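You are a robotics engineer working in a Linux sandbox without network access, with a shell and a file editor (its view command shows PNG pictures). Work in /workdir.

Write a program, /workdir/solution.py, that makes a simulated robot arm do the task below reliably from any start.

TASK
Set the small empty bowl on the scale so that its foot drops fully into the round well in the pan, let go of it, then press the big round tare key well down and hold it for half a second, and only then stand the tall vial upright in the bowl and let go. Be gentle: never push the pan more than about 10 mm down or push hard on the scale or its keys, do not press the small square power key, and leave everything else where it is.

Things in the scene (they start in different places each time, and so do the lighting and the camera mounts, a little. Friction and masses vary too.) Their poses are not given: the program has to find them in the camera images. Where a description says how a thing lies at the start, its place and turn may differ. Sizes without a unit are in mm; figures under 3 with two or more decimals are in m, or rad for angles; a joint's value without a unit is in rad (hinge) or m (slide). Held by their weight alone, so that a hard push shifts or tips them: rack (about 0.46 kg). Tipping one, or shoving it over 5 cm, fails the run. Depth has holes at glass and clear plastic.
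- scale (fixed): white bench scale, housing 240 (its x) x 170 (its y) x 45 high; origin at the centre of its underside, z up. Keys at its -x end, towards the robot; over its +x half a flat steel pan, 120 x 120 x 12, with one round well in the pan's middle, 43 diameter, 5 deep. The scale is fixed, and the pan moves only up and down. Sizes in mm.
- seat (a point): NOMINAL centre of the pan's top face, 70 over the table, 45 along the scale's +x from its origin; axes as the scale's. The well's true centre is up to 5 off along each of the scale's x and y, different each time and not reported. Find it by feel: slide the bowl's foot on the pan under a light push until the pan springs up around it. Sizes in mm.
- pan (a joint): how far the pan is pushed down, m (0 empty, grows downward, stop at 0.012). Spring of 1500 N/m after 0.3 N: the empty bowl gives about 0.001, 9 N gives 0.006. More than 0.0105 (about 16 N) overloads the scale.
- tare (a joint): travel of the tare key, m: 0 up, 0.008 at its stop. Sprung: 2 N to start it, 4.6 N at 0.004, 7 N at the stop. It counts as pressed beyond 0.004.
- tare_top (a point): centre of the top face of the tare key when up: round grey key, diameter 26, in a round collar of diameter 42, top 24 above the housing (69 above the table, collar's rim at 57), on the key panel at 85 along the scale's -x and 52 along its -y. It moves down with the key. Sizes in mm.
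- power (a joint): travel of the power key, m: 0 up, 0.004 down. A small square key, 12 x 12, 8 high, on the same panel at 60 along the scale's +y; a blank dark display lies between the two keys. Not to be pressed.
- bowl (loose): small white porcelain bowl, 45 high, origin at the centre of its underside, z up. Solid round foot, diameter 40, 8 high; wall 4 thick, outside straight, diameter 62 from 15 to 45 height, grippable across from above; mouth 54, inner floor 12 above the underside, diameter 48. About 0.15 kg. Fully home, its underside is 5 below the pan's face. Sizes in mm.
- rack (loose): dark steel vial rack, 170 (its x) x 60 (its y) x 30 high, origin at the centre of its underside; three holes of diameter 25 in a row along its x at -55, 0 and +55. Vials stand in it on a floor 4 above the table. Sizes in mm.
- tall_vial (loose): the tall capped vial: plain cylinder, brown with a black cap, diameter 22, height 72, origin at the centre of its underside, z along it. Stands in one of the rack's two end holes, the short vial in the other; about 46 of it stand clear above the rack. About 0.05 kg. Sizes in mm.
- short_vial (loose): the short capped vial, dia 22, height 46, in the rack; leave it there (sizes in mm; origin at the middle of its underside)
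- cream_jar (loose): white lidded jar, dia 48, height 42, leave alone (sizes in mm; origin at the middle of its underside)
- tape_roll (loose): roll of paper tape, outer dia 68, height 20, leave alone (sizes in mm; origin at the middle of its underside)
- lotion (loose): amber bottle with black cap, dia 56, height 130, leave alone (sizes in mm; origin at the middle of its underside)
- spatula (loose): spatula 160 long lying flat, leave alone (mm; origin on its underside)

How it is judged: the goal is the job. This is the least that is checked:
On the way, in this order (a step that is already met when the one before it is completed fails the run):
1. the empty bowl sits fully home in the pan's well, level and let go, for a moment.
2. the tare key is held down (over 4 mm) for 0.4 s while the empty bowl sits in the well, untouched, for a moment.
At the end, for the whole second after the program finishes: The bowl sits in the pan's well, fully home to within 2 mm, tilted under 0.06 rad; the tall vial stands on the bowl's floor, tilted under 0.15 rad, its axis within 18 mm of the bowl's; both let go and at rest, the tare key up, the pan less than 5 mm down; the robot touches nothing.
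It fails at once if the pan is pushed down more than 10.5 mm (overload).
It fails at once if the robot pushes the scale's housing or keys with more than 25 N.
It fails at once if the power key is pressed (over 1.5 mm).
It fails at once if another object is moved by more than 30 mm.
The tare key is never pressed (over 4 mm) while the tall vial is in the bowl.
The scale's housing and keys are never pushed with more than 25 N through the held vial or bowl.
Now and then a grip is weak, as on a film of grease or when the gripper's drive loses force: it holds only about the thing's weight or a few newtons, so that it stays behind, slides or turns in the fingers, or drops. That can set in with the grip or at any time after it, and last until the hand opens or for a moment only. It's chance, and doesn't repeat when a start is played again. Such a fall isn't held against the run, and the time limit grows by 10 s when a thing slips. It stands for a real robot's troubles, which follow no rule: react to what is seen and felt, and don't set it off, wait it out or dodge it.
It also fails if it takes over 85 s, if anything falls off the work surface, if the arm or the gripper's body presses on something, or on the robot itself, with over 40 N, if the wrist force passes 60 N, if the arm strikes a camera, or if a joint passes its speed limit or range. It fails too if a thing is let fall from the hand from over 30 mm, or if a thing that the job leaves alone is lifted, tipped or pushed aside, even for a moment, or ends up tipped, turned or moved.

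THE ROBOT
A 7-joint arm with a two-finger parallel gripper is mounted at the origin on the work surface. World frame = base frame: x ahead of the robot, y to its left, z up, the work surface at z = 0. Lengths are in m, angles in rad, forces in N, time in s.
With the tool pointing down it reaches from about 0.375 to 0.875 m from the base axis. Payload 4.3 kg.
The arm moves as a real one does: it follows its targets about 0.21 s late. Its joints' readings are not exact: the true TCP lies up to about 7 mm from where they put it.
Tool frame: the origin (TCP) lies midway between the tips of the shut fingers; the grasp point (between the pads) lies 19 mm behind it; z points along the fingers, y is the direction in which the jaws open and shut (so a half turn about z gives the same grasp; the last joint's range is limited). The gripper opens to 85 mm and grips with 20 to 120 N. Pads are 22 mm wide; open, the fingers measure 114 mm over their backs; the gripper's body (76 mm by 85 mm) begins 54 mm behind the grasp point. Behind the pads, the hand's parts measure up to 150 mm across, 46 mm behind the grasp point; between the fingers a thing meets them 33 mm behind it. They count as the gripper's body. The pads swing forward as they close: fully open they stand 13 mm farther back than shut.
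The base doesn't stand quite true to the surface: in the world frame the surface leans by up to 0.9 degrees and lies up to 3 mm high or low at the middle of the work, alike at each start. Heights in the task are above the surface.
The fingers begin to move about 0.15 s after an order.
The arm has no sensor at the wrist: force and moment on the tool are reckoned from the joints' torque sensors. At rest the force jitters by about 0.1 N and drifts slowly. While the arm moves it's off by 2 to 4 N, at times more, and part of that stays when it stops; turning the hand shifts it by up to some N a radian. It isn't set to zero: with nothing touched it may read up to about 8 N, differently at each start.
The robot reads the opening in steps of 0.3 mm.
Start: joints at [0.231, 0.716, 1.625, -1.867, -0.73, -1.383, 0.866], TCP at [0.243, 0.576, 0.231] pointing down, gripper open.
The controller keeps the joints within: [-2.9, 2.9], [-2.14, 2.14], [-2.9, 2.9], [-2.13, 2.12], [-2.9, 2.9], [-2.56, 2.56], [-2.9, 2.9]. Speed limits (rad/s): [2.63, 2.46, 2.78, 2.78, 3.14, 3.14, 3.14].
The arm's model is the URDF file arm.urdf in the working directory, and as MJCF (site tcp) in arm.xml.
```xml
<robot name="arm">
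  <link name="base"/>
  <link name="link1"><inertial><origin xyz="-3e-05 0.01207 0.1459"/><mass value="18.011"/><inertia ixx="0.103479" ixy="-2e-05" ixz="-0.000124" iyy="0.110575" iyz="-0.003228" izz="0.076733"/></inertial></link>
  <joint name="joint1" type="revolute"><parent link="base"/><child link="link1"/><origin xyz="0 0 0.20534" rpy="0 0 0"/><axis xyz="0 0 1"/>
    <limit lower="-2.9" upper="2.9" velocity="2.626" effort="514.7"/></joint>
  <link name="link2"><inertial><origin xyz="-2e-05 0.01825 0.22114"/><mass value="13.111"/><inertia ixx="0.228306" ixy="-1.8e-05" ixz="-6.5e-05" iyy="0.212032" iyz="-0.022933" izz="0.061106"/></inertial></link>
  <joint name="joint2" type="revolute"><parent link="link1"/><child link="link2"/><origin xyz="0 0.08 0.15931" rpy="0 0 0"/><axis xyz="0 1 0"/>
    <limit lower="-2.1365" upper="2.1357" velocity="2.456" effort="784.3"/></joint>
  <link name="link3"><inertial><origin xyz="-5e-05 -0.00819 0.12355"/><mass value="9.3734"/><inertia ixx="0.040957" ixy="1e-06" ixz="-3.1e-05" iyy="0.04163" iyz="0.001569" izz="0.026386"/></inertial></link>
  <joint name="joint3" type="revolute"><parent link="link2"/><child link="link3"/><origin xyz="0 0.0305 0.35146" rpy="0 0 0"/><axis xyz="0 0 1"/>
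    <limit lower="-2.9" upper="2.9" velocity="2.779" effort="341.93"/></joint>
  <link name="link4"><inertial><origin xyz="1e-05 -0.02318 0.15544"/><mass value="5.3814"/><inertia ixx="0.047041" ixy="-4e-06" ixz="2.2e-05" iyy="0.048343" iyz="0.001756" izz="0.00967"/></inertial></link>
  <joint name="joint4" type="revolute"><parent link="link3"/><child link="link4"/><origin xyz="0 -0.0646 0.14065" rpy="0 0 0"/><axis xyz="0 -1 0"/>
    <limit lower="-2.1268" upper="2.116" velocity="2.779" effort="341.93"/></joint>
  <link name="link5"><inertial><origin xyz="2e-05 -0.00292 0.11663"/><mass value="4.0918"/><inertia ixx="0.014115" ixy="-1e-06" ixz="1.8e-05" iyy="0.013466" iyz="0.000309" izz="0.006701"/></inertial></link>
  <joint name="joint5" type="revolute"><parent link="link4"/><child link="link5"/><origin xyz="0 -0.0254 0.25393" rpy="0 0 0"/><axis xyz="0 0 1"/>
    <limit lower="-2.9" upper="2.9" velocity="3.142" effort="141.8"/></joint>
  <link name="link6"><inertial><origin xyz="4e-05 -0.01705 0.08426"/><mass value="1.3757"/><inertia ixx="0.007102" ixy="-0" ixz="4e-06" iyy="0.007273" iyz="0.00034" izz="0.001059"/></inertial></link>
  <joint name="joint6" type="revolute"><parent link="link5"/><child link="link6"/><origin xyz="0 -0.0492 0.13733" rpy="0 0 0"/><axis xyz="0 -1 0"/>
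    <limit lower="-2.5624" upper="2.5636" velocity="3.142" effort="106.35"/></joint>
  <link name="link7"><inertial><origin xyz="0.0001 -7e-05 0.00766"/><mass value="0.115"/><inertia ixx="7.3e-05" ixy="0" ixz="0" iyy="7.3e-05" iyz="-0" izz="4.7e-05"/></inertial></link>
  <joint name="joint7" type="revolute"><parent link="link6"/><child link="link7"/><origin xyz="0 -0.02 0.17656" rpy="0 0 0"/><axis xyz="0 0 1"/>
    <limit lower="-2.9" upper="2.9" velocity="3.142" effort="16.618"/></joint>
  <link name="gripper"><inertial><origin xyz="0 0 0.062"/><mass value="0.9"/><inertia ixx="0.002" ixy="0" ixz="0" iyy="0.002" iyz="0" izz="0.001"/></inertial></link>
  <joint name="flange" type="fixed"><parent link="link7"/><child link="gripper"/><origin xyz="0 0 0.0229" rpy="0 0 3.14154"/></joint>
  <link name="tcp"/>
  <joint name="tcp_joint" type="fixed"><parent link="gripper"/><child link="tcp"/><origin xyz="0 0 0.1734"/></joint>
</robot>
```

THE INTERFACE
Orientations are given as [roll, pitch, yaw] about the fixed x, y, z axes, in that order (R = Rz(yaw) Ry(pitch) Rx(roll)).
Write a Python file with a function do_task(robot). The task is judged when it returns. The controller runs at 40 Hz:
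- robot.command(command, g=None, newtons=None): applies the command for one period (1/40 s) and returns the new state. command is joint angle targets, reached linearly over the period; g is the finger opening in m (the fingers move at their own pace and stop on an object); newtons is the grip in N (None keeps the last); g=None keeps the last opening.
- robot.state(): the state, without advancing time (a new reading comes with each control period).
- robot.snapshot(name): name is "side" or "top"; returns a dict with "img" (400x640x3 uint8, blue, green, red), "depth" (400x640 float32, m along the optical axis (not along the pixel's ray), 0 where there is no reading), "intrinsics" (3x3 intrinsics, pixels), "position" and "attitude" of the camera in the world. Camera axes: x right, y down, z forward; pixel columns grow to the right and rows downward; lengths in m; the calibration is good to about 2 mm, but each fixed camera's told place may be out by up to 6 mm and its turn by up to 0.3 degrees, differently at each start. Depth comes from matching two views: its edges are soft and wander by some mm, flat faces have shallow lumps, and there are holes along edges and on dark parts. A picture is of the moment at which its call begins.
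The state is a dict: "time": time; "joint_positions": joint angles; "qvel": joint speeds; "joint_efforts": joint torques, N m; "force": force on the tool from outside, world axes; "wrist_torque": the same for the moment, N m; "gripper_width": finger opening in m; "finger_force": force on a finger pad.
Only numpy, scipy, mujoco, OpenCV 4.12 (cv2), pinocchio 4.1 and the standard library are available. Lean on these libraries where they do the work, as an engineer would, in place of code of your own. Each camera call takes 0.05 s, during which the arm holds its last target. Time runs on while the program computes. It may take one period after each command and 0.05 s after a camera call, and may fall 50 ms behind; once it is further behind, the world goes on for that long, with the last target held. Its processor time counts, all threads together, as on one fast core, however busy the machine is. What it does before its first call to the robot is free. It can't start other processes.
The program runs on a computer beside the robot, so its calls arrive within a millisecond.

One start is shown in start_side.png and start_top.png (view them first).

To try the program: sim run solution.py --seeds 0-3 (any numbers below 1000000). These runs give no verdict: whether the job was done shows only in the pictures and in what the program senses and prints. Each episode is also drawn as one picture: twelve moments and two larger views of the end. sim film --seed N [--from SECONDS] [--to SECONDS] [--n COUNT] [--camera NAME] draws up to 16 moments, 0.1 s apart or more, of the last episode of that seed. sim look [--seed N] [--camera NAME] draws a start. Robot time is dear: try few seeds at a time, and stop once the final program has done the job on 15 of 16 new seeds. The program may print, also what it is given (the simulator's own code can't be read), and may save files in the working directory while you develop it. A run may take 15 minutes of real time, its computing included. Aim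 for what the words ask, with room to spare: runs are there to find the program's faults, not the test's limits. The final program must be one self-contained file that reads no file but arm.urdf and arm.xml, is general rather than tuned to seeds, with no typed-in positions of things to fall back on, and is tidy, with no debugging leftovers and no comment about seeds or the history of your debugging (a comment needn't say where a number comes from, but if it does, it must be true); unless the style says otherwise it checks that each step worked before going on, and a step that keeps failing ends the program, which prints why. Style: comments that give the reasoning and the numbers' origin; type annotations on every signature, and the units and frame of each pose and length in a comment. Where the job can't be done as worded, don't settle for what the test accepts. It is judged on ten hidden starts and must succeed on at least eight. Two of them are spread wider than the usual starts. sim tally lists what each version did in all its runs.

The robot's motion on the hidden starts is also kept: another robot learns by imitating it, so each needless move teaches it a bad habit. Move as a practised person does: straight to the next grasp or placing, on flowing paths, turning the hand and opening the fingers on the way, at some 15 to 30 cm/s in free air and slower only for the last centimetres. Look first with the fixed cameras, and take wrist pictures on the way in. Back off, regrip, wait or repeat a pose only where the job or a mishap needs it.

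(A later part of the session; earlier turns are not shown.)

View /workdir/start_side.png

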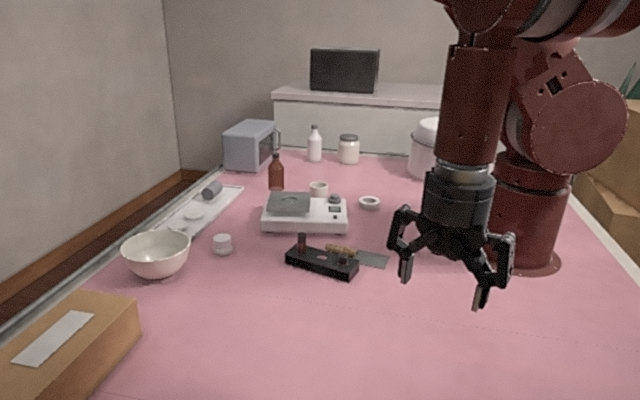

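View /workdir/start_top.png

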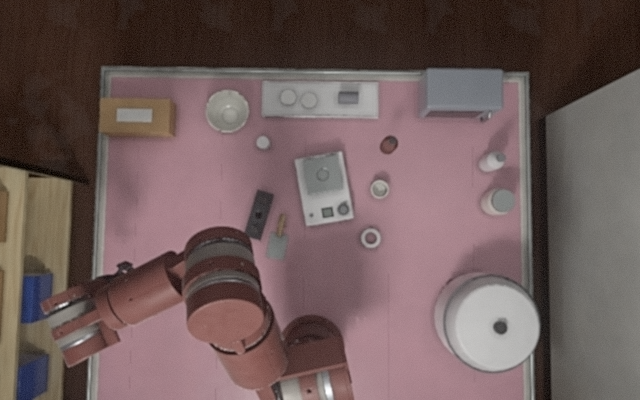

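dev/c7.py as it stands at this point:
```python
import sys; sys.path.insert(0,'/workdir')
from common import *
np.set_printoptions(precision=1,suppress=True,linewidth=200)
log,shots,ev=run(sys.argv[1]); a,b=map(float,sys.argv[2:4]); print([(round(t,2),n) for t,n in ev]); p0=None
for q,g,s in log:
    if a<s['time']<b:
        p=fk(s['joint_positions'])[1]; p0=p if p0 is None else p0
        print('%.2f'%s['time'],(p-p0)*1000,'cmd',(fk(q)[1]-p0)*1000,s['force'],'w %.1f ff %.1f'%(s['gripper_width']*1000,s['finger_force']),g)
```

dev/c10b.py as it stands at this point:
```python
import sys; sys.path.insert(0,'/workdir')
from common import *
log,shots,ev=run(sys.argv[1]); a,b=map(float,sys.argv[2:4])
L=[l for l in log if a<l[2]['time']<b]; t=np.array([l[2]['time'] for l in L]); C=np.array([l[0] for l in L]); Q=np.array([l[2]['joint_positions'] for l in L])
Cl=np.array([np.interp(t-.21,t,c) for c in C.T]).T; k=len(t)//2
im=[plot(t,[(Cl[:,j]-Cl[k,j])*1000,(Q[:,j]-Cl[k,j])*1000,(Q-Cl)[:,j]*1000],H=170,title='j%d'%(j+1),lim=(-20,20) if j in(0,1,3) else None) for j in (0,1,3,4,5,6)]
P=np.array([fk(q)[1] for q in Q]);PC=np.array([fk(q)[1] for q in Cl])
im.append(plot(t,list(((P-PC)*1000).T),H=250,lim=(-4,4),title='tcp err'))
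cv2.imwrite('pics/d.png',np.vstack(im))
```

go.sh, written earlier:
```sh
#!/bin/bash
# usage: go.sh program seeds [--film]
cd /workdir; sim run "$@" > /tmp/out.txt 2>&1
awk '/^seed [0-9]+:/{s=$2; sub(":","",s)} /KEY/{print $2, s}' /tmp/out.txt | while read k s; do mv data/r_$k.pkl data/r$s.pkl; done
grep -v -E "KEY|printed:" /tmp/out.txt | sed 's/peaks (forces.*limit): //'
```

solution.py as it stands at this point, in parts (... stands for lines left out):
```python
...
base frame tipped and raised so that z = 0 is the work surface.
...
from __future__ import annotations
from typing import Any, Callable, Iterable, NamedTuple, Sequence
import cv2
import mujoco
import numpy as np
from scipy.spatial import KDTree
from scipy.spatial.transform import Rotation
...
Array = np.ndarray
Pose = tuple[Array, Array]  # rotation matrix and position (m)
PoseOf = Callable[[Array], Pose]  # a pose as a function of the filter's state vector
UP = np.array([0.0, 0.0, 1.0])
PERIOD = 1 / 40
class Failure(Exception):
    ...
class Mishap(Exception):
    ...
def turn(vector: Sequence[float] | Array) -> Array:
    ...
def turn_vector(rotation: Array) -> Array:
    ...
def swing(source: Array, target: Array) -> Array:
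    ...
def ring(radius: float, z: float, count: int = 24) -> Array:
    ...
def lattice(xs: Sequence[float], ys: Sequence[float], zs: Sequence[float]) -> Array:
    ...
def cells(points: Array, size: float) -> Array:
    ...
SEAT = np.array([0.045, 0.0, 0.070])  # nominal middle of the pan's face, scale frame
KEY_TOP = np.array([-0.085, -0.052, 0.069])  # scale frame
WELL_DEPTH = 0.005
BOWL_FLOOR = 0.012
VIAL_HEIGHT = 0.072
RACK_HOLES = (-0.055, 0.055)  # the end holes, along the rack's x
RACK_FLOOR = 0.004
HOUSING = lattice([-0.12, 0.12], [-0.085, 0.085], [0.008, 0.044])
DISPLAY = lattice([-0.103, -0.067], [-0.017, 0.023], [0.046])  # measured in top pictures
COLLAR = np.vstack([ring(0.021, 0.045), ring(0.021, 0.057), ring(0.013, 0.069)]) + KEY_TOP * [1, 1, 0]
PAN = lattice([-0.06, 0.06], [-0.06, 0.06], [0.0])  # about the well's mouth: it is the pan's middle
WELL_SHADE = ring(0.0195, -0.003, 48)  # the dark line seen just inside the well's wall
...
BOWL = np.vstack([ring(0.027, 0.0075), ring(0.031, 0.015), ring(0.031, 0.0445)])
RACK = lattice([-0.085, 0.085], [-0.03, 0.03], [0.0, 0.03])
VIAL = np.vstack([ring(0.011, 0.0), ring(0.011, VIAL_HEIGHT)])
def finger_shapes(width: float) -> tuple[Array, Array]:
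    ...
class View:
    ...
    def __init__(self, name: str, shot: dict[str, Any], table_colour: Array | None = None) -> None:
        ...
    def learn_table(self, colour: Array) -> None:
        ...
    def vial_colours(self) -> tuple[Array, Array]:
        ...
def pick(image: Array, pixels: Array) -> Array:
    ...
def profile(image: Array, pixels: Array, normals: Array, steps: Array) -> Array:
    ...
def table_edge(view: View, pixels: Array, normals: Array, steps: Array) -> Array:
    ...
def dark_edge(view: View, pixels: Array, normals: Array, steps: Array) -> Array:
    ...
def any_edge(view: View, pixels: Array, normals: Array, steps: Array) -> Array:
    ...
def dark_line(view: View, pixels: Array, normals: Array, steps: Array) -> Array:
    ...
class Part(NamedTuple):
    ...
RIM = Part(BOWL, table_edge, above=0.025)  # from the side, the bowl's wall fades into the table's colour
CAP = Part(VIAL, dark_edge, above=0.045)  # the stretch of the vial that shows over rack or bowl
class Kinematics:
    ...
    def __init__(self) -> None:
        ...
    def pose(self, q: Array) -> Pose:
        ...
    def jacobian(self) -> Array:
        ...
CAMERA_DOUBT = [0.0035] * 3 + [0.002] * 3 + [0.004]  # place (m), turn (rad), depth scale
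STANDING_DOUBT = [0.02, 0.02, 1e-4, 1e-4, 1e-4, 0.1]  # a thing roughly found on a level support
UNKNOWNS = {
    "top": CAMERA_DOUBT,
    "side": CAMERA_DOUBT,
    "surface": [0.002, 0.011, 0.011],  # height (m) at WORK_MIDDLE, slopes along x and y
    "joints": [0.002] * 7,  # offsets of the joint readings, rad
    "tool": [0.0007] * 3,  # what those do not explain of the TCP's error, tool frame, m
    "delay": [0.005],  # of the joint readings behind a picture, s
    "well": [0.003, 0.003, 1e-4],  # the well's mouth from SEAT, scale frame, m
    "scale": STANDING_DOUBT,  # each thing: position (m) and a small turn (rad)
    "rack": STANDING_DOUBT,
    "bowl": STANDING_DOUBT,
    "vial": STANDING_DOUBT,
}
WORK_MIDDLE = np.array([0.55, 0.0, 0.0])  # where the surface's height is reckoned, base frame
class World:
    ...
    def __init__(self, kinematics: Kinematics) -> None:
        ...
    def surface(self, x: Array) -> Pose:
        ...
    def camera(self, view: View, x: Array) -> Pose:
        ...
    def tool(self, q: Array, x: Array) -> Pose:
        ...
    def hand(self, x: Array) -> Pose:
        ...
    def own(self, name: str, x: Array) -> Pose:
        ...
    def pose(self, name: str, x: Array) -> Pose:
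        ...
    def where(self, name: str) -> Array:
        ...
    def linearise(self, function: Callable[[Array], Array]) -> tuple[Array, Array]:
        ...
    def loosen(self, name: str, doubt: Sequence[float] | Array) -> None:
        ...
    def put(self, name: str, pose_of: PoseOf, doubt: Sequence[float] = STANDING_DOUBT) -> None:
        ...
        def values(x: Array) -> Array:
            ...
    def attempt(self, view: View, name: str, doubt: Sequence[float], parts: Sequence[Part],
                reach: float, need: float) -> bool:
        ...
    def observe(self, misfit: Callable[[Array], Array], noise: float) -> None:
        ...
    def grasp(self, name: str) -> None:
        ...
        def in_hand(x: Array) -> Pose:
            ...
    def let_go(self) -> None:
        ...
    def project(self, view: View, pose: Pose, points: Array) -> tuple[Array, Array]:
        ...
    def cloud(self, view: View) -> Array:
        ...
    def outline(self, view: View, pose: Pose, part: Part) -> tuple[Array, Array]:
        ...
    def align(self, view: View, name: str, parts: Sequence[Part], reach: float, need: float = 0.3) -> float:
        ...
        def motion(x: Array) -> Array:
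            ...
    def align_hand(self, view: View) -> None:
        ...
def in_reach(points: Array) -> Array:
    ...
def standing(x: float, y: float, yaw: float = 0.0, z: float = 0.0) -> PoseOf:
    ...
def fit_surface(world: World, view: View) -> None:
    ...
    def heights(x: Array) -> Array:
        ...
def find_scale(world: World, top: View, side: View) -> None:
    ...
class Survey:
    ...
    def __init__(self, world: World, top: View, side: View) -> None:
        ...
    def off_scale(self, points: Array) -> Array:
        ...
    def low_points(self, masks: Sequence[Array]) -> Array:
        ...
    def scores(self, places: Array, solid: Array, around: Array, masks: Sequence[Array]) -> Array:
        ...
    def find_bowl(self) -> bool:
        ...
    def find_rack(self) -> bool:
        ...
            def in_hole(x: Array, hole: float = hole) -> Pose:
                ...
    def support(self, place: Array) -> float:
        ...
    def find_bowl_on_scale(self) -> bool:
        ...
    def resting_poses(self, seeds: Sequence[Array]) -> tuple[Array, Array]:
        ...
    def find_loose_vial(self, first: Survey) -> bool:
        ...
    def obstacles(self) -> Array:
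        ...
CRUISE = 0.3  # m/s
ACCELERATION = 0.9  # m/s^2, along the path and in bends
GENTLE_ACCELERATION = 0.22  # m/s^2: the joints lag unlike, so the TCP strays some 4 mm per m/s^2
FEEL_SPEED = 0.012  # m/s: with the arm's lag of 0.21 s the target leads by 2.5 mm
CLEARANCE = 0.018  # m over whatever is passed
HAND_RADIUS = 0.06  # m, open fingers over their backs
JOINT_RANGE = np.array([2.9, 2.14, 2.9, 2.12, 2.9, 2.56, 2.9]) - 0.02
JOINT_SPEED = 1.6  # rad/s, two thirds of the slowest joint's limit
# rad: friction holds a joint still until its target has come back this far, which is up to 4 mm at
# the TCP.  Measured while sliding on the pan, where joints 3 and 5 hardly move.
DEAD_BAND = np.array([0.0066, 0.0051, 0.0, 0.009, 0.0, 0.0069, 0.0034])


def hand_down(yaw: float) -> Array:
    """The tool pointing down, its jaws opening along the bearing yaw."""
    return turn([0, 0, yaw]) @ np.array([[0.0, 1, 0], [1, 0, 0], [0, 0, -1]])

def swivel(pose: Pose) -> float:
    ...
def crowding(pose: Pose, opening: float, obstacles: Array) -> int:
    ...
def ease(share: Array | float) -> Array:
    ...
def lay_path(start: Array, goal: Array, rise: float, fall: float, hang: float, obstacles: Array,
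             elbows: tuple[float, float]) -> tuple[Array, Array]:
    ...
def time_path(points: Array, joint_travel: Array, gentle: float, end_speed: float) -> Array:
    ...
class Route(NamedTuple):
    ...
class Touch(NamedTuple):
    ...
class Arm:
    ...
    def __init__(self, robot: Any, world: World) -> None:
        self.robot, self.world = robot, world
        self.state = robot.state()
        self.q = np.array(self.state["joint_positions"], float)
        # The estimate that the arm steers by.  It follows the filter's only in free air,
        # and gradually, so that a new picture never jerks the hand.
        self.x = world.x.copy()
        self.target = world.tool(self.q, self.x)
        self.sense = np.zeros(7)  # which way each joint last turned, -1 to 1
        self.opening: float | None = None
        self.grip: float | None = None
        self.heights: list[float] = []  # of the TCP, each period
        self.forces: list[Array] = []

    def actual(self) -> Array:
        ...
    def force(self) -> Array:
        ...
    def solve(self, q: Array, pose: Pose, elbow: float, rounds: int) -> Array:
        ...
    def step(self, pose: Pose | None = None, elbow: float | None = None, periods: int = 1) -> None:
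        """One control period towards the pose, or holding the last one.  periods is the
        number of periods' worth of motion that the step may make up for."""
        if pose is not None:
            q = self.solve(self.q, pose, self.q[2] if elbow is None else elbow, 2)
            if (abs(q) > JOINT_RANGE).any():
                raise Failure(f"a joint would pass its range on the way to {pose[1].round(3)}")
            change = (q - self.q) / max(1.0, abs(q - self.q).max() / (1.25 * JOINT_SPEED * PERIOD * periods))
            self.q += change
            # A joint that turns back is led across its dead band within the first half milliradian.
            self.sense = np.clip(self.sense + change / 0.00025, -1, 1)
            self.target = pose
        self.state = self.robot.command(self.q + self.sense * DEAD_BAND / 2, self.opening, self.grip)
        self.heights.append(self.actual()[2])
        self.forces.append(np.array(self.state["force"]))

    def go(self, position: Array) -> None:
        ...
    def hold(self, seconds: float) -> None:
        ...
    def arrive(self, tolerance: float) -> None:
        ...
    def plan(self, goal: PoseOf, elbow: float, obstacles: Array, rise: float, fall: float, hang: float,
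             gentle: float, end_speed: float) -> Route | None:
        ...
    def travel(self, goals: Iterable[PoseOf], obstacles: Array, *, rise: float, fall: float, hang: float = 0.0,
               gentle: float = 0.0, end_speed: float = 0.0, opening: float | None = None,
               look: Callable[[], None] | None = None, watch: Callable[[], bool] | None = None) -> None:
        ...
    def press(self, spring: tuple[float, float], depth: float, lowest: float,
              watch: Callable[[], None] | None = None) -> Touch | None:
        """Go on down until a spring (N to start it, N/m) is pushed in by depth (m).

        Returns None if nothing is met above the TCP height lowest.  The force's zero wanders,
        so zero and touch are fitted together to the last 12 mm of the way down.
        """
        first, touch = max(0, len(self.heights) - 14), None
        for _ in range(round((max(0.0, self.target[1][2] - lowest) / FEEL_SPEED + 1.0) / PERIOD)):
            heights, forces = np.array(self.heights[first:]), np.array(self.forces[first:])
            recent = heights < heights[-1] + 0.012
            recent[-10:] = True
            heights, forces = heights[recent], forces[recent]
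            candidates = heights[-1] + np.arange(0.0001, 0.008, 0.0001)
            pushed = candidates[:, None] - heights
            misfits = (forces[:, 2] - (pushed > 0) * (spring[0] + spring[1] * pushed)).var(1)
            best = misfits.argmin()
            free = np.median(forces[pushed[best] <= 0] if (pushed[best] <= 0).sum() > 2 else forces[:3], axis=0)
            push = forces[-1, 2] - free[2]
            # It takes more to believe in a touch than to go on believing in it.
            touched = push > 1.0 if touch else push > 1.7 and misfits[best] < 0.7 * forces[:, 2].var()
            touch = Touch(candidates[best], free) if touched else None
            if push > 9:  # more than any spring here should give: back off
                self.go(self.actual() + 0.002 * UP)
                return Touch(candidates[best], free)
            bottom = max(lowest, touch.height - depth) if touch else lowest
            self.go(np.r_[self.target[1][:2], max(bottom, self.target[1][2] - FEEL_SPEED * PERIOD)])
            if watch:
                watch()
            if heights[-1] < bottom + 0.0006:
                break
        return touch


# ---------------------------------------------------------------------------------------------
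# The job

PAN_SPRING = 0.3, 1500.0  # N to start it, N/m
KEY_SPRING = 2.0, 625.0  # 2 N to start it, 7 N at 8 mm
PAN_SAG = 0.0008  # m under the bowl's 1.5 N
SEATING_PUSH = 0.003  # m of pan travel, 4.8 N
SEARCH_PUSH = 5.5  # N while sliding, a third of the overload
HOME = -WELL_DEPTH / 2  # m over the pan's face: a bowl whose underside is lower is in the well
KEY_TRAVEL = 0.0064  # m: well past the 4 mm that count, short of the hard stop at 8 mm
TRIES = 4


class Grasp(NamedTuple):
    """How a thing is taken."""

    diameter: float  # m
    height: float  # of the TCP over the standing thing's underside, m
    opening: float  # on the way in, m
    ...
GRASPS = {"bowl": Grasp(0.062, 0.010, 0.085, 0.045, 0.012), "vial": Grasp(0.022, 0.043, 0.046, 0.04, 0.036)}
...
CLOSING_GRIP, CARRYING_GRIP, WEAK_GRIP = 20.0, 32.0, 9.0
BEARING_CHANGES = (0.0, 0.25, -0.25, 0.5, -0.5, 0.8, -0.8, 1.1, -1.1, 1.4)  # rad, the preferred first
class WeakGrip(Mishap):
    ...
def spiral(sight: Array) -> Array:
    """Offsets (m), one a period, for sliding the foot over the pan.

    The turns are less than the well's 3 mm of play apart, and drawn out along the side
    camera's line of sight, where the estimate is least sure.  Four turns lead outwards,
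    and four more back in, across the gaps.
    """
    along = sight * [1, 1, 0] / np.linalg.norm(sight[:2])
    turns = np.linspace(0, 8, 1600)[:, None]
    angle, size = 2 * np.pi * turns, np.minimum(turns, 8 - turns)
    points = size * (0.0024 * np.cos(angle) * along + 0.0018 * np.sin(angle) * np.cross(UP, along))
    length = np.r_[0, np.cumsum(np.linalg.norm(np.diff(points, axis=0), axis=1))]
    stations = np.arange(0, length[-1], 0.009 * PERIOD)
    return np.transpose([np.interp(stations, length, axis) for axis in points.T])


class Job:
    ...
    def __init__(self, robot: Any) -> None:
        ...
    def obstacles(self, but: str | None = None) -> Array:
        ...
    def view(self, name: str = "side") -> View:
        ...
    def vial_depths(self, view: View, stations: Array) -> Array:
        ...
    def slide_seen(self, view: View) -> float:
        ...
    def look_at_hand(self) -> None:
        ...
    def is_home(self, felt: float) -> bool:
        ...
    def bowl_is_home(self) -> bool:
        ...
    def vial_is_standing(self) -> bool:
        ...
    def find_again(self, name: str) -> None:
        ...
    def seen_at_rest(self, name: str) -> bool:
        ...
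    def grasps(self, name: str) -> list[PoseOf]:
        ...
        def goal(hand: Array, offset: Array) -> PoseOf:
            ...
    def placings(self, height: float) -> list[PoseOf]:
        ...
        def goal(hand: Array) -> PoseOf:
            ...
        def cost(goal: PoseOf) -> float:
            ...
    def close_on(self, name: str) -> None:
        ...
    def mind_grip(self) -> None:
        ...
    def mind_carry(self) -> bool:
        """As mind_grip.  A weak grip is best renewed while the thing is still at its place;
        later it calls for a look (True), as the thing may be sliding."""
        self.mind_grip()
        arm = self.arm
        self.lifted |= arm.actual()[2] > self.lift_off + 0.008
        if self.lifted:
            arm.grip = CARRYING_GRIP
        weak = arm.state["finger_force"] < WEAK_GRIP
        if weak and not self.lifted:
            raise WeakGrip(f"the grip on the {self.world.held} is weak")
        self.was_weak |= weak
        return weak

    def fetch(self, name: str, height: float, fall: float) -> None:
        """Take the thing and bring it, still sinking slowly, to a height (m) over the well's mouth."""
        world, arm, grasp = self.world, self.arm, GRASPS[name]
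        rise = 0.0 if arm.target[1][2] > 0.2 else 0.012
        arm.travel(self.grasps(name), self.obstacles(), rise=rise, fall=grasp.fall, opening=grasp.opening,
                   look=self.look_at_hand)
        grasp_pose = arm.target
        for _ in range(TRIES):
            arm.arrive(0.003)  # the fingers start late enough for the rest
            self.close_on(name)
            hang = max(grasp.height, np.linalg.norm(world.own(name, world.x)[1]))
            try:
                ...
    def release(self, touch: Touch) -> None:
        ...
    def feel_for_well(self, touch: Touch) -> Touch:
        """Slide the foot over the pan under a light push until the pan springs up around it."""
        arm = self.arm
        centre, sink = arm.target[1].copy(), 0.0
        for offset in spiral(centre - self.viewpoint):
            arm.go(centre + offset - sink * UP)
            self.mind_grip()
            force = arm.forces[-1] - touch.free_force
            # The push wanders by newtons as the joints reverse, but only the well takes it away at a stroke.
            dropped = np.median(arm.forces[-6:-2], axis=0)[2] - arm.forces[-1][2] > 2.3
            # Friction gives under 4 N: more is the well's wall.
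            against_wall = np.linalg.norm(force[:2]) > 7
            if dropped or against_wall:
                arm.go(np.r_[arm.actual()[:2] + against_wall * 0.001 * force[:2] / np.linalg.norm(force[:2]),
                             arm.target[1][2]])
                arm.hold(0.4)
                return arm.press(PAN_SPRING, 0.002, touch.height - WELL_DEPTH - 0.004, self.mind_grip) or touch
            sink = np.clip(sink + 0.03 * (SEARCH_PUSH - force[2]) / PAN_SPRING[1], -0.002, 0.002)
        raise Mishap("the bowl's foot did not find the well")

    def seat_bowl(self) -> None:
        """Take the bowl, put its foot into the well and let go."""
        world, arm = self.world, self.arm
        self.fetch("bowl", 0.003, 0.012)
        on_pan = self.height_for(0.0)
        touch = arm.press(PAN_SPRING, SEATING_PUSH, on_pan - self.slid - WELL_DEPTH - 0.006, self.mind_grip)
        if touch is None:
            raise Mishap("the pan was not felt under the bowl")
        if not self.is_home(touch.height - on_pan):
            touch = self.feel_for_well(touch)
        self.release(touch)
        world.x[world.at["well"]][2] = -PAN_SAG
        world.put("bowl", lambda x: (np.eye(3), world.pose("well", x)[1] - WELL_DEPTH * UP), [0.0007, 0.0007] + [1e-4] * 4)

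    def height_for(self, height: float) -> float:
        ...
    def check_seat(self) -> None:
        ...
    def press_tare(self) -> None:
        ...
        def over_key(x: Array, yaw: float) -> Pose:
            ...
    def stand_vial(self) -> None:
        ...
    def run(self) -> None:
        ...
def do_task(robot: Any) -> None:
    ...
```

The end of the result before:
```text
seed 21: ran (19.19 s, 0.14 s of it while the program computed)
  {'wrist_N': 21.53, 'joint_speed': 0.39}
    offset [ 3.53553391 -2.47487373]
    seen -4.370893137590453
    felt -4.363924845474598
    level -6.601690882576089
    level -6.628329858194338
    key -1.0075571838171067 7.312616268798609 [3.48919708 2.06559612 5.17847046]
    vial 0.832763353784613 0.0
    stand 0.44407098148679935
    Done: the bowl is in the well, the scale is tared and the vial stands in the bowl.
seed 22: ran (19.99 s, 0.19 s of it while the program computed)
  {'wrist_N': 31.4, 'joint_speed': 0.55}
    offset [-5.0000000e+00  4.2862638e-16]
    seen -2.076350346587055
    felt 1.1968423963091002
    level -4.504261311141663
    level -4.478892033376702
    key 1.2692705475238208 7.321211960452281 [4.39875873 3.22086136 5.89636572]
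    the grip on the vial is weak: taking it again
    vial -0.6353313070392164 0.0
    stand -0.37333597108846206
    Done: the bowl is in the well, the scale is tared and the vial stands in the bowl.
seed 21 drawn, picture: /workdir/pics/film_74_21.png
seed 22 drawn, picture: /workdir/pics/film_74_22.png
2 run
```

```bash
cd /workdir && cat dev/show.py; python dev/show.py 21 22
```

View /workdir/pics/d.png

```text
import sys; sys.path.insert(0,'/workdir')
from common import *
import solution as S
ims=[]
for i in sys.argv[1:]:
    log,shots,ev=run(i)
    t=np.array([l[2]['time'] for l in log]); F=np.array([l[2]['force'] for l in log]); P=np.array([fk(l[2]['joint_positions'])[1] for l in log])
    v=np.array([np.linalg.norm(fk(l[2]['joint_positions'])[2][:3]@l[2]['qvel']) for l in log])
    ims+=[plot(t,(F-F[0]).T,H=200,marks=ev,lim=(-8,12),title='seed '+i),plot(t,[v*300,[l[2]['finger_force'] for l in log],P[:,2]*400,[l[2]['gripper_width']*1000 for l in log]],H=140,lim=(0,110))]
cv2.imwrite('pics/d.png',np.vstack(ims))
```

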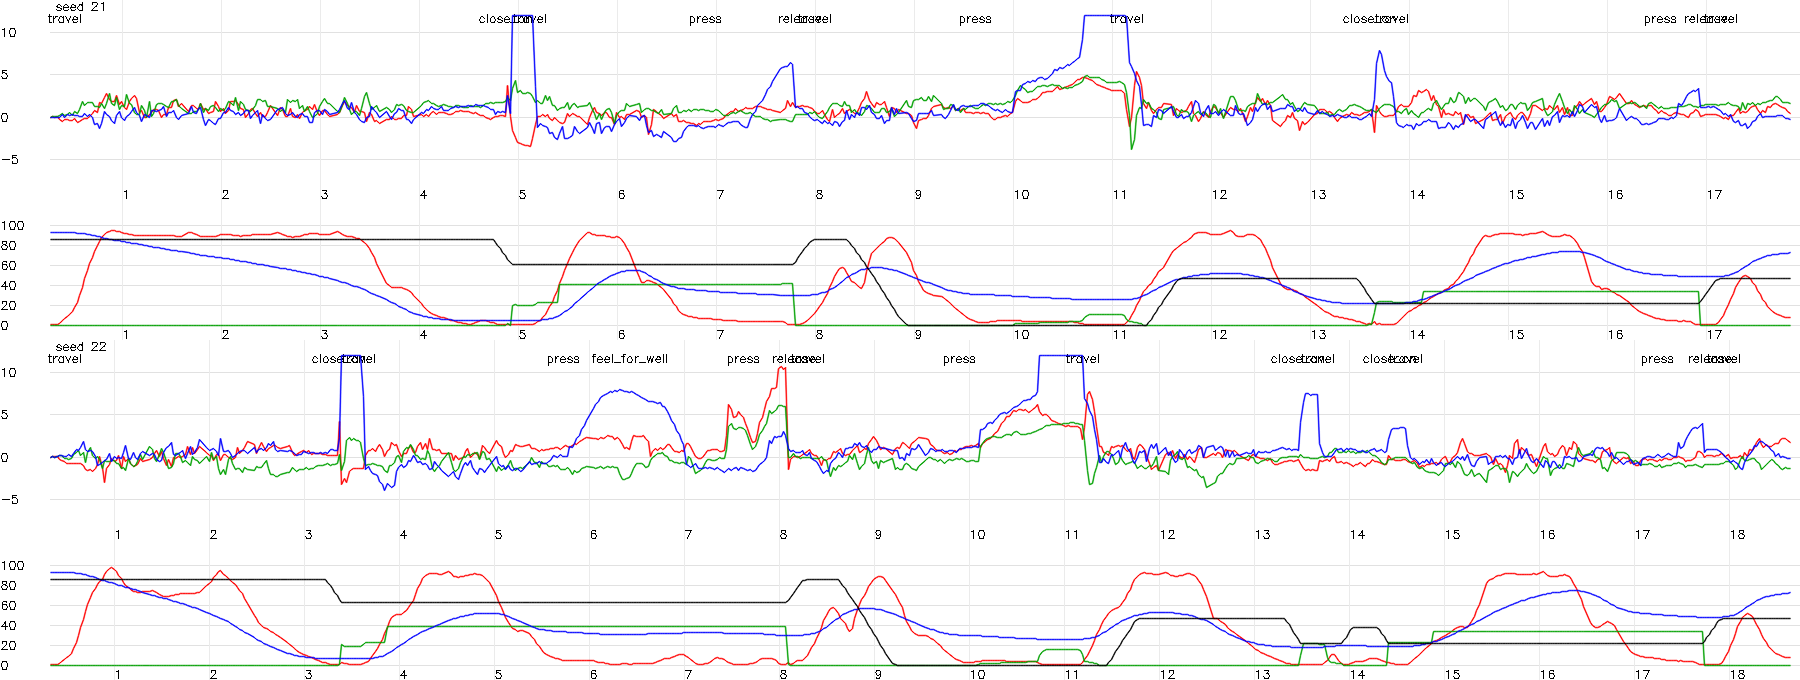

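```bash
cd /workdir && python dev/c7.py 22 9.7 11.3 | cut -c1-110; python dev/c10b.py 22 4.8 11.5
```

View /workdir/pics/d.png

```text
[(0.29, 'travel'), (3.07, 'close_on'), (3.39, 'travel'), (5.54, 'press'), (6.02, 'feel_for_well'), (7.44, 'pre
9.72 [0. 0. 0.] cmd [-1.2 -0.6 -6.4] [ 0.  -2.8 -3.7] w 0.0 ff 0.0 0.0
9.74 [-0.3 -0.  -1.3] cmd [-1.2 -0.6 -6.7] [-0.1 -3.  -4. ] w 0.0 ff 0.0 0.0
9.77 [-0.5 -0.1 -2.4] cmd [-1.2 -0.6 -7. ] [-0.1 -2.6 -4. ] w 0.0 ff 0.0 0.0
9.79 [-0.7 -0.  -3.3] cmd [-1.2 -0.5 -7.3] [-0.3 -2.5 -3.9] w 0.0 ff 0.0 0.0
9.82 [-0.8 -0.  -4.1] cmd [-1.2 -0.5 -7.6] [-0.1 -2.6 -3.9] w 0.0 ff 0.0 0.0
9.84 [-0.9 -0.  -4.7] cmd [-1.2 -0.5 -7.9] [ 0.2 -2.5 -3.9] w 0.0 ff 0.0 0.0
9.87 [-1.  -0.  -5.2] cmd [-1.2 -0.5 -8.2] [ 0.  -2.3 -4. ] w 0.0 ff 0.0 0.0
9.89 [-1.  -0.  -5.6] cmd [-1.2 -0.5 -8.5] [ 0.4 -2.5 -3.7] w 0.0 ff 0.0 0.0
9.92 [-1.  -0.  -5.9] cmd [-1.2 -0.5 -8.8] [ 0.3 -2.4 -3.6] w 0.0 ff 0.0 0.0
9.94 [-0.9 -0.  -6.2] cmd [-1.2 -0.5 -9.1] [ 0.5 -2.5 -3.6] w 0.0 ff 0.0 0.0
9.97 [-0.9 -0.  -6.4] cmd [-1.2 -0.5 -9.4] [ 0.6 -2.7 -3.5] w 0.0 ff 0.0 0.0
9.99 [-0.8 -0.  -6.6] cmd [-1.2 -0.5 -9.7] [ 0.6 -2.7 -3.5] w 0.0 ff 0.0 0.0
10.02 [-0.7 -0.  -6.8] cmd [ -1.2  -0.5 -10. ] [ 0.8 -2.7 -3.5] w 0.0 ff 0.0 0.0
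10.04 [-0.6 -0.  -7. ] cmd [ -1.2  -0.5 -10.3] [ 0.7 -2.6 -3.4] w 0.0 ff 0.0 0.0
10.07 [-0.5 -0.1 -7.3] cmd [ -1.2  -0.5 -10.6] [ 0.8 -2.8 -3.3] w 0.0 ff 0.0 0.0
10.09 [-0.5 -0.2 -7.6] cmd [ -1.2  -0.5 -10.9] [ 1.1 -2.7 -3.5] w 0.0 ff 0.0 0.0
10.12 [-0.5 -0.2 -7.9] cmd [ -1.2  -0.5 -11.2] [ 0.5 -1.  -1.4] w 0.0 ff 1.0 0.0
10.14 [-0.5 -0.3 -8.2] cmd [ -1.2  -0.5 -11.5] [ 1.1 -0.6 -1.4] w 0.0 ff 1.1 0.0
10.17 [-0.5 -0.3 -8.6] cmd [ -1.2  -0.5 -11.8] [ 1.2 -0.1 -1.2] w 0.0 ff 1.2 0.0
10.19 [-0.6 -0.3 -8.9] cmd [ -1.2  -0.5 -12.1] [ 1.5 -0.  -0.7] w 0.0 ff 1.4 0.0
10.22 [-0.6 -0.3 -9.3] cmd [ -1.2  -0.5 -12.4] [ 1.6  0.  -0.5] w 0.0 ff 1.5 0.0
10.24 [-0.6 -0.4 -9.7] cmd [ -1.3  -0.5 -12.7] [ 1.9  0.2 -0.7] w 0.0 ff 1.6 0.0
10.27 [ -0.6  -0.4 -10.1] cmd [ -1.3  -0.5 -13. ] [ 2.2  0.2 -0.4] w 0.0 ff 1.7 0.0
10.29 [ -0.6  -0.4 -10.5] cmd [ -1.3  -0.5 -13.3] [2.4 0.1 0.1] w 0.0 ff 1.8 0.0
10.32 [ -0.7  -0.4 -10.8] cmd [ -1.3  -0.5 -13.6] [2.9 0.1 0.4] w 0.0 ff 1.9 0.0
10.34 [ -0.7  -0.4 -11.2] cmd [ -1.3  -0.5 -13.9] [3.3 0.1 0.6] w 0.0 ff 2.0 0.0
10.37 [ -0.7  -0.4 -11.5] cmd [ -1.3  -0.5 -14.2] [3.8 0.4 0.6] w 0.0 ff 2.1 0.0
10.39 [ -0.7  -0.4 -11.9] cmd [ -1.3  -0.5 -14.5] [4.2 0.4 0.6] w 0.0 ff 2.3 0.0
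10.42 [ -0.7  -0.4 -12.2] cmd [ -1.3  -0.5 -14.8] [4.2 0.5 0.8] w 0.0 ff 2.4 0.0
10.44 [ -0.7  -0.4 -12.5] cmd [ -1.3  -0.5 -15.1] [4.6 0.4 1. ] w 0.0 ff 2.4 0.0
10.47 [ -0.7  -0.4 -12.9] cmd [ -1.3  -0.4 -15.4] [4.9 0.6 1.2] w 0.0 ff 2.5 0.0
10.49 [ -0.7  -0.4 -13.2] cmd [ -1.3  -0.4 -15.7] [4.8 0.8 1.4] w 0.0 ff 2.6 0.0
10.52 [ -0.7  -0.4 -13.5] cmd [ -1.3  -0.4 -16. ] [5.1 0.7 1.4] w 0.0 ff 2.7 0.0
10.54 [ -0.7  -0.4 -13.8] cmd [ -1.3  -0.4 -16.3] [5.  0.5 1.7] w 0.0 ff 2.8 0.0
10.57 [ -0.7  -0.4 -14. ] cmd [ -1.3  -0.4 -16.5] [4.9 0.5 2.1] w 0.0 ff 2.9 0.0
10.59 [ -0.7  -0.4 -14.3] cmd [ -1.3  -0.4 -16.5] [5.  0.4 2. ] w 0.0 ff 3.0 0.0
10.62 [ -0.7  -0.4 -14.6] cmd [ -1.3  -0.4 -16.5] [4.7 0.6 2.2] w 0.0 ff 3.1 0.0
10.64 [ -0.7  -0.4 -14.9] cmd [ -1.3  -0.4 -16.5] [4.8 0.6 2.2] w 0.0 ff 3.2 0.0
10.67 [ -0.7  -0.4 -15.2] cmd [ -1.3  -0.4 -16.5] [5.  0.7 2.5] w 0.0 ff 3.2 0.0
10.69 [ -0.7  -0.4 -15.4] cmd [ -1.3  -0.4 -16.5] [5.3 0.9 2.6] w 0.0 ff 3.3 0.0
10.72 [ -0.7  -0.4 -15.7] cmd [ -1.3  -0.4 -16.5] [5.6 0.9 3.1] w 0.0 ff 3.5 0.0
10.74 [ -0.7  -0.4 -15.8] cmd [ -1.3  -0.4 -16.5] [ 4.8  1.  14.2] w 0.0 ff 9.0 0.0
10.77 [ -0.7  -0.4 -15.9] cmd [ -1.3  -0.4 -16.5] [ 4.4  1.2 22.2] w 0.0 ff 13.1 0.0
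10.79 [ -0.7  -0.4 -16. ] cmd [ -1.3  -0.4 -16.5] [ 4.4  1.4 26.2] w 0.0 ff 14.9 0.0
10.82 [ -0.7  -0.4 -16. ] cmd [ -1.3  -0.4 -16.5] [ 4.4  1.5 27.2] w 0.0 ff 15.4 0.0
10.84 [ -0.7  -0.4 -16. ] cmd [ -1.3  -0.4 -16.5] [ 4.1  1.5 27. ] w 0.0 ff 15.3 0.0
10.87 [ -0.7  -0.4 -16. ] cmd [ -1.3  -0.4 -16.5] [ 3.8  1.6 27.1] w 0.0 ff 15.4 0.0
10.89 [ -0.7  -0.4 -16. ] cmd [ -1.3  -0.4 -16.5] [ 3.6  1.6 27.2] w 0.0 ff 15.4 0.0
10.92 [ -0.7  -0.4 -16. ] cmd [ -1.3  -0.4 -16.5] [ 3.4  1.7 27.1] w 0.0 ff 15.4 0.0
10.94 [ -0.7  -0.4 -16. ] cmd [ -1.3  -0.4 -16.5] [ 3.4  1.6 27.3] w 0.0 ff 15.4 0.0
10.97 [ -0.7  -0.4 -16. ] cmd [ -1.3  -0.4 -16.5] [ 3.3  1.6 27.2] w 0.0 ff 15.4 0.0
10.99 [ -0.7  -0.4 -16. ] cmd [ -1.3  -0.4 -16.5] [ 3.1  1.7 27.2] w 0.0 ff 15.4 0.0
11.02 [ -0.7  -0.4 -16. ] cmd [ -1.3  -0.4 -16.5] [ 3.1  1.8 27.3] w 0.0 ff 15.4 0.0
11.04 [ -0.7  -0.4 -16. ] cmd [ -0.8   0.2 -13. ] [ 3.2  1.8 27.3] w 0.0 ff 15.5 0.0
11.07 [ -0.7  -0.4 -16. ] cmd [  1.6   0.3 -11.5] [ 3.   1.8 27.3] w 0.0 ff 15.5 0.0
11.09 [ -0.7  -0.4 -16. ] cmd [ 3.9  0.4 -9.4] [ 3.   1.8 27.3] w 0.0 ff 15.5 0.0
11.12 [ -0.7  -0.4 -16. ] cmd [ 4.   0.4 -7.4] [ 3.   1.8 27.4] w 0.0 ff 15.5 0.0
11.14 [ -0.7  -0.4 -16. ] cmd [ 4.   0.5 -4.9] [ 3.   1.8 27.3] w 0.0 ff 15.5 0.0
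11.17 [ -0.7  -0.4 -16. ] cmd [ 4.   0.7 -1.7] [ 2.8  1.6 26. ] w 0.0 ff 14.9 0.0
11.19 [ -0.6  -0.4 -15.9] cmd [4.  0.8 1.9] [ 1.5  1.6 18. ] w 0.0 ff 10.9 0.0
11.22 [ -0.6  -0.3 -15.6] cmd [4.  0.9 6.2] [ 2.9 -0.2  2.2] w 0.0 ff 3.3 0.0
11.24 [ -0.8  -0.3 -15. ] cmd [ 4.   1.1 10.4] [ 6.7 -3.8  1.7] w 0.0 ff 3.2 0.0
11.27 [ -1.1  -0.1 -14.2] cmd [ 4.   1.2 14. ] [ 7.2 -5.4  0.8] w 0.0 ff 2.9 0.0
11.29 [ -1.6   0.2 -12.9] cmd [ 3.9 -0.3 17.1] [ 6.3 -5.3  0.2] w 0.0 ff 2.5 0.0
```

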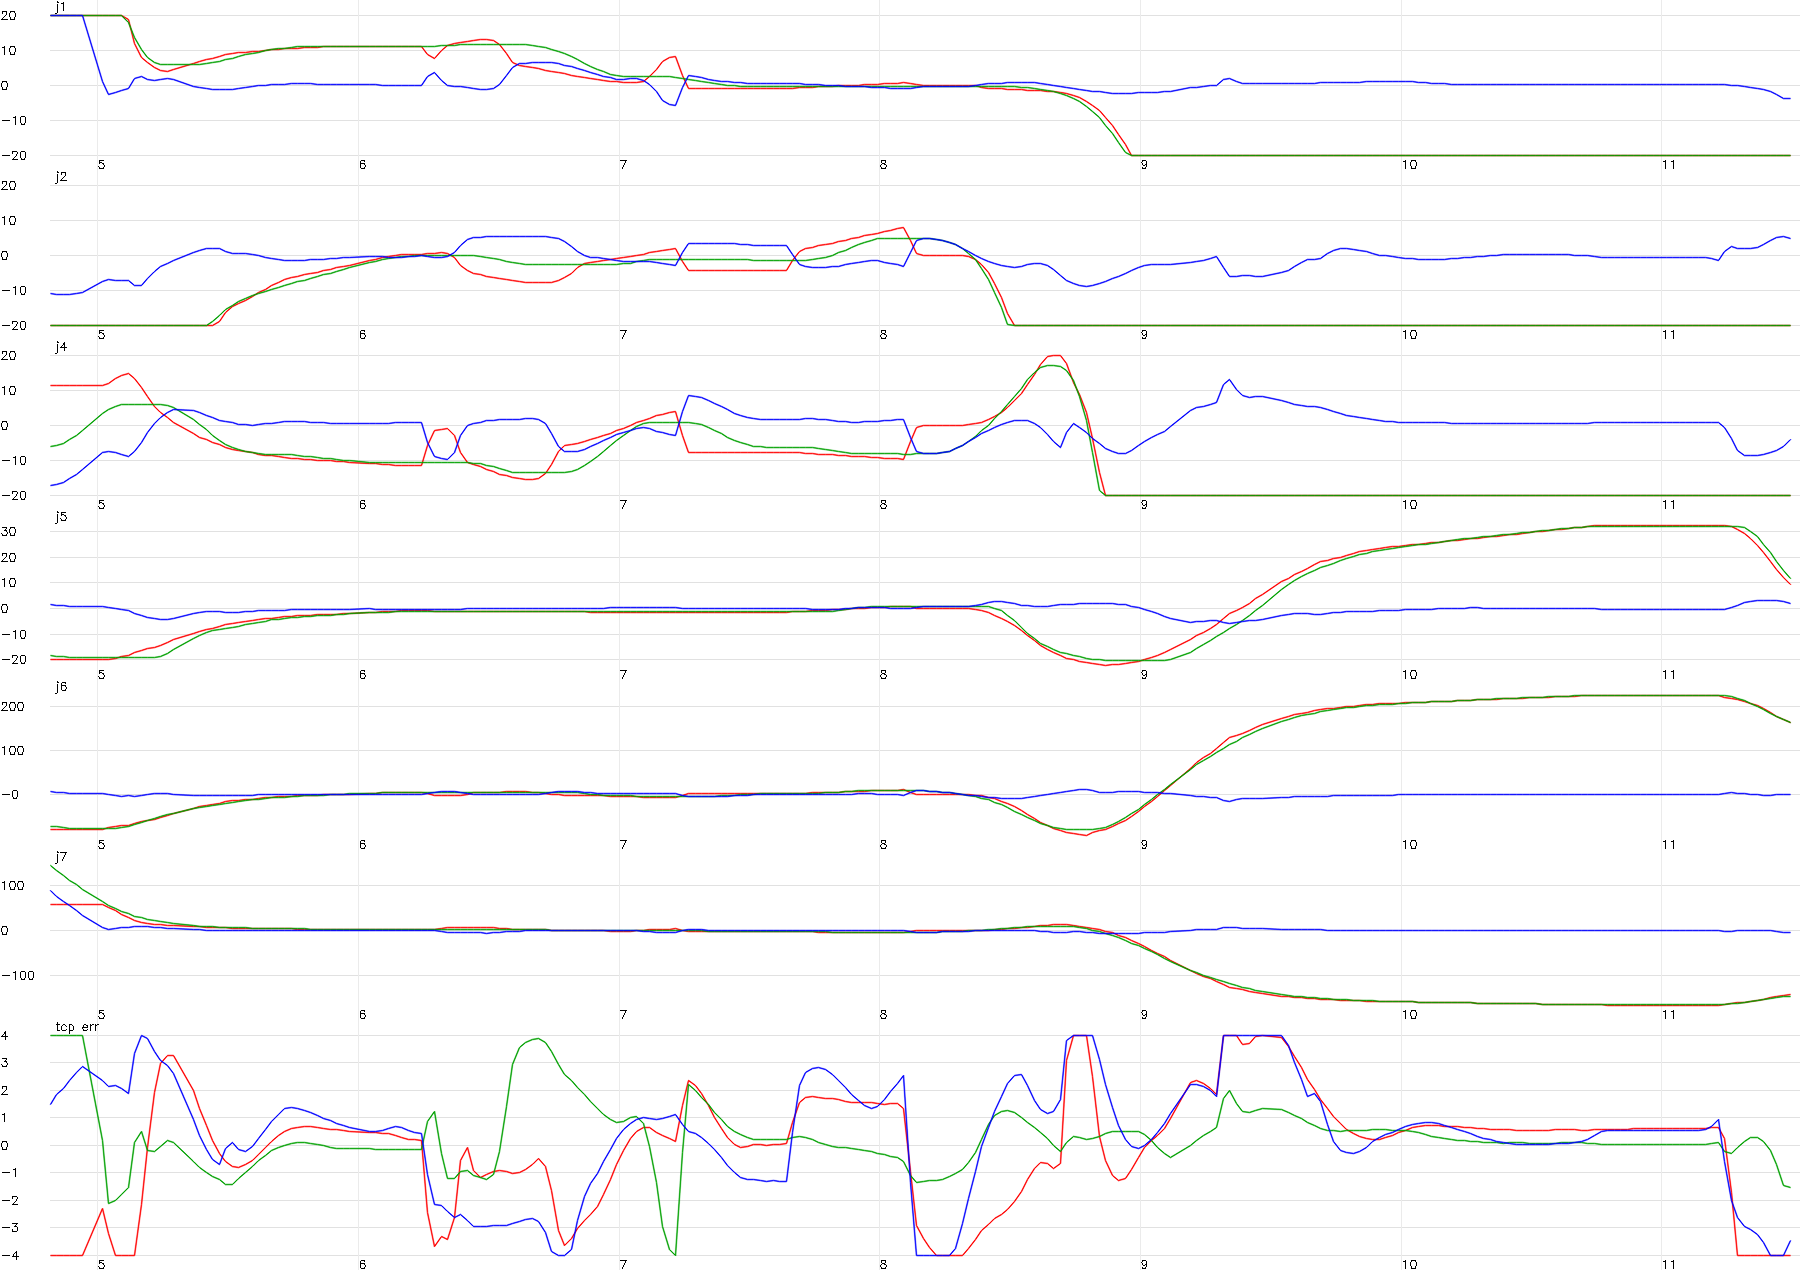

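```bash
cd /workdir && python - <<'E'
s=open('solution.py').read()
def rep(a,b):
    global s
    assert s.count(a)==1,(s.count(a),a)
    s=s.replace(a,b)
rep('''# rad: friction holds a joint still until its target has come back this far, which is up to 4 mm at
# the TCP.  Measured while sliding on the pan, where joints 3 and 5 hardly move.
''','''LAG = 8  # periods by which the joints follow their targets
# rad: under a load of over some 5 N, a joint that turns back stands still until its target has come
# back this far, up to 4 mm at the TCP.  Measured on the pan, where joints 3 and 5 hardly move.
''')
rep('''        self.sense = np.zeros(7)  # which way each joint last turned, -1 to 1
''','''        self.sense = np.zeros(7)  # which way each joint last turned, -1 to 1
        self.lead = np.zeros(7)  # added to the joint targets while sliding, rad
''')
rep('''            # A joint that turns back is led across its dead band within the first half milliradian.
            self.sense = np.clip(self.sense + change / 0.00025, -1, 1)
''','''            self.sense = np.clip(self.sense + change / 0.00025, -1, 1)  # half a milliradian reverses it
''')
rep('''self.q + self.sense * DEAD_BAND / 2, self.opening''','''self.q + self.lead, self.opening''')
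rep('''                break
        return touch

''','''                break
        return touch

    def slide(self, path: Array, until: Callable[[], bool]) -> bool:
        """Follow the positions, one a period, under a load.  Returns True as soon as until does.

        Each joint is led across its dead band as it turns back; slow feedback takes up the rest.
        """
        first_sense, trim, asked = self.sense.copy(), np.zeros(7), [self.q.copy()] * LAG
        try:
            for position in path:
                self.go(position)
                if until():
                    return True
                asked.append(self.q.copy())
                trim += 0.04 * (asked[-LAG - 1] - self.state["joint_positions"]) * (DEAD_BAND > 0)
                self.lead = (self.sense - first_sense) * DEAD_BAND / 2 + np.clip(trim, -DEAD_BAND, DEAD_BAND)
            return False
        finally:
            self.lead = np.zeros(7)

''')
rep('''SEARCH_PUSH = 5.5  # N while sliding, a third of the overload
''','''SEARCH_PUSH = 0.0058  # m, 9 N: enough for the pan to spring up by the well's whole depth
''')
a=s.index('        arm = self.arm\n        centre, sink'); b=s.index('    def seat_bowl')
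s=s[:a]+'''        arm = self.arm
        centre = np.r_[arm.target[1][:2], touch.height - SEARCH_PUSH]
        for position in np.linspace(arm.target[1], centre, 8):
            arm.go(position)
        arm.hold(0.15)

        def side_force() -> Array:
            return (arm.forces[-1] - touch.free_force) * [1, 1, 0]

        def in_well() -> bool:
            self.mind_grip()
            # Only the well takes the push away at a stroke.  Friction gives up to some 5 N: more is its wall.
            return np.median(arm.forces[-6:-2], axis=0)[2] - arm.forces[-1][2] > 3 or np.linalg.norm(side_force()) > 8

        if not arm.slide(centre + spiral(centre - self.viewpoint), in_well):
            raise Mishap("the bowl's foot did not find the well")
        # Stop where the foot is now, a little off the wall if it is against it.
        arm.go(np.r_[arm.actual()[:2], centre[2]] + np.clip(side_force() / 10000, -0.001, 0.001))
        arm.hold(0.4)
        return arm.press(PAN_SPRING, 0.0015, centre[2] - 0.004, self.mind_grip) or touch

'''+s[b:]
rep("0.009 * PERIOD)","0.008 * PERIOD)")
open('solution.py','w').write(s)
E
dev/go.sh dev/off2.py --seeds 23-25; python dev/show.py 23 24 25
```

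View /workdir/pics/d.png

```text
seed 23: ran (12.7 s, 0.17 s of it while the program computed)
  {'wrist_N': 19.26, 'joint_speed': 0.55}
    offset [-6.4293957e-16 -2.4500000e+00]
    seen -0.23634102556187309
    felt 0.7339795310410263
    level -6.464751396474274
    level -6.460024019359315
    key 0.809419418360921 6.431402120104887 [4.6958323  2.77265053 5.84973706]
    Stopped: dev stop
seed 24: ran (14.37 s, 0.17 s of it while the program computed)
  {'wrist_N': 11.85, 'joint_speed': 0.39}
    offset [-6.4293957e-16 -2.4500000e+00]
    seen -0.4440983647073099
    felt 0.29140019906977177
    level -3.4925824908892538
    level -3.517237370851134
    key -0.47935413846943165 6.383550665138689 [0.1734059  1.73537915 5.61970841]
    Stopped: dev stop
seed 25: ran (17.02 s, 0.17 s of it while the program computed)
  {'wrist_N': 16.95, 'joint_speed': 0.36}
    offset [-5.0000000e+00  4.2862638e-16]
    seen -0.5800934966805199
    felt 1.0876527915580636
    level -3.686736953136052
    level -3.778848572830479
    key 1.3355351401214826 6.189562747596314 [3.86796624 1.12870493 5.50094272]
    Stopped: dev stop
seed 23 drawn, picture: /workdir/pics/film_77_23.png
seed 24 drawn, picture: /workdir/pics/film_77_24.png
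seed 25 drawn, picture: /workdir/pics/film_77_25.png
3 run
```

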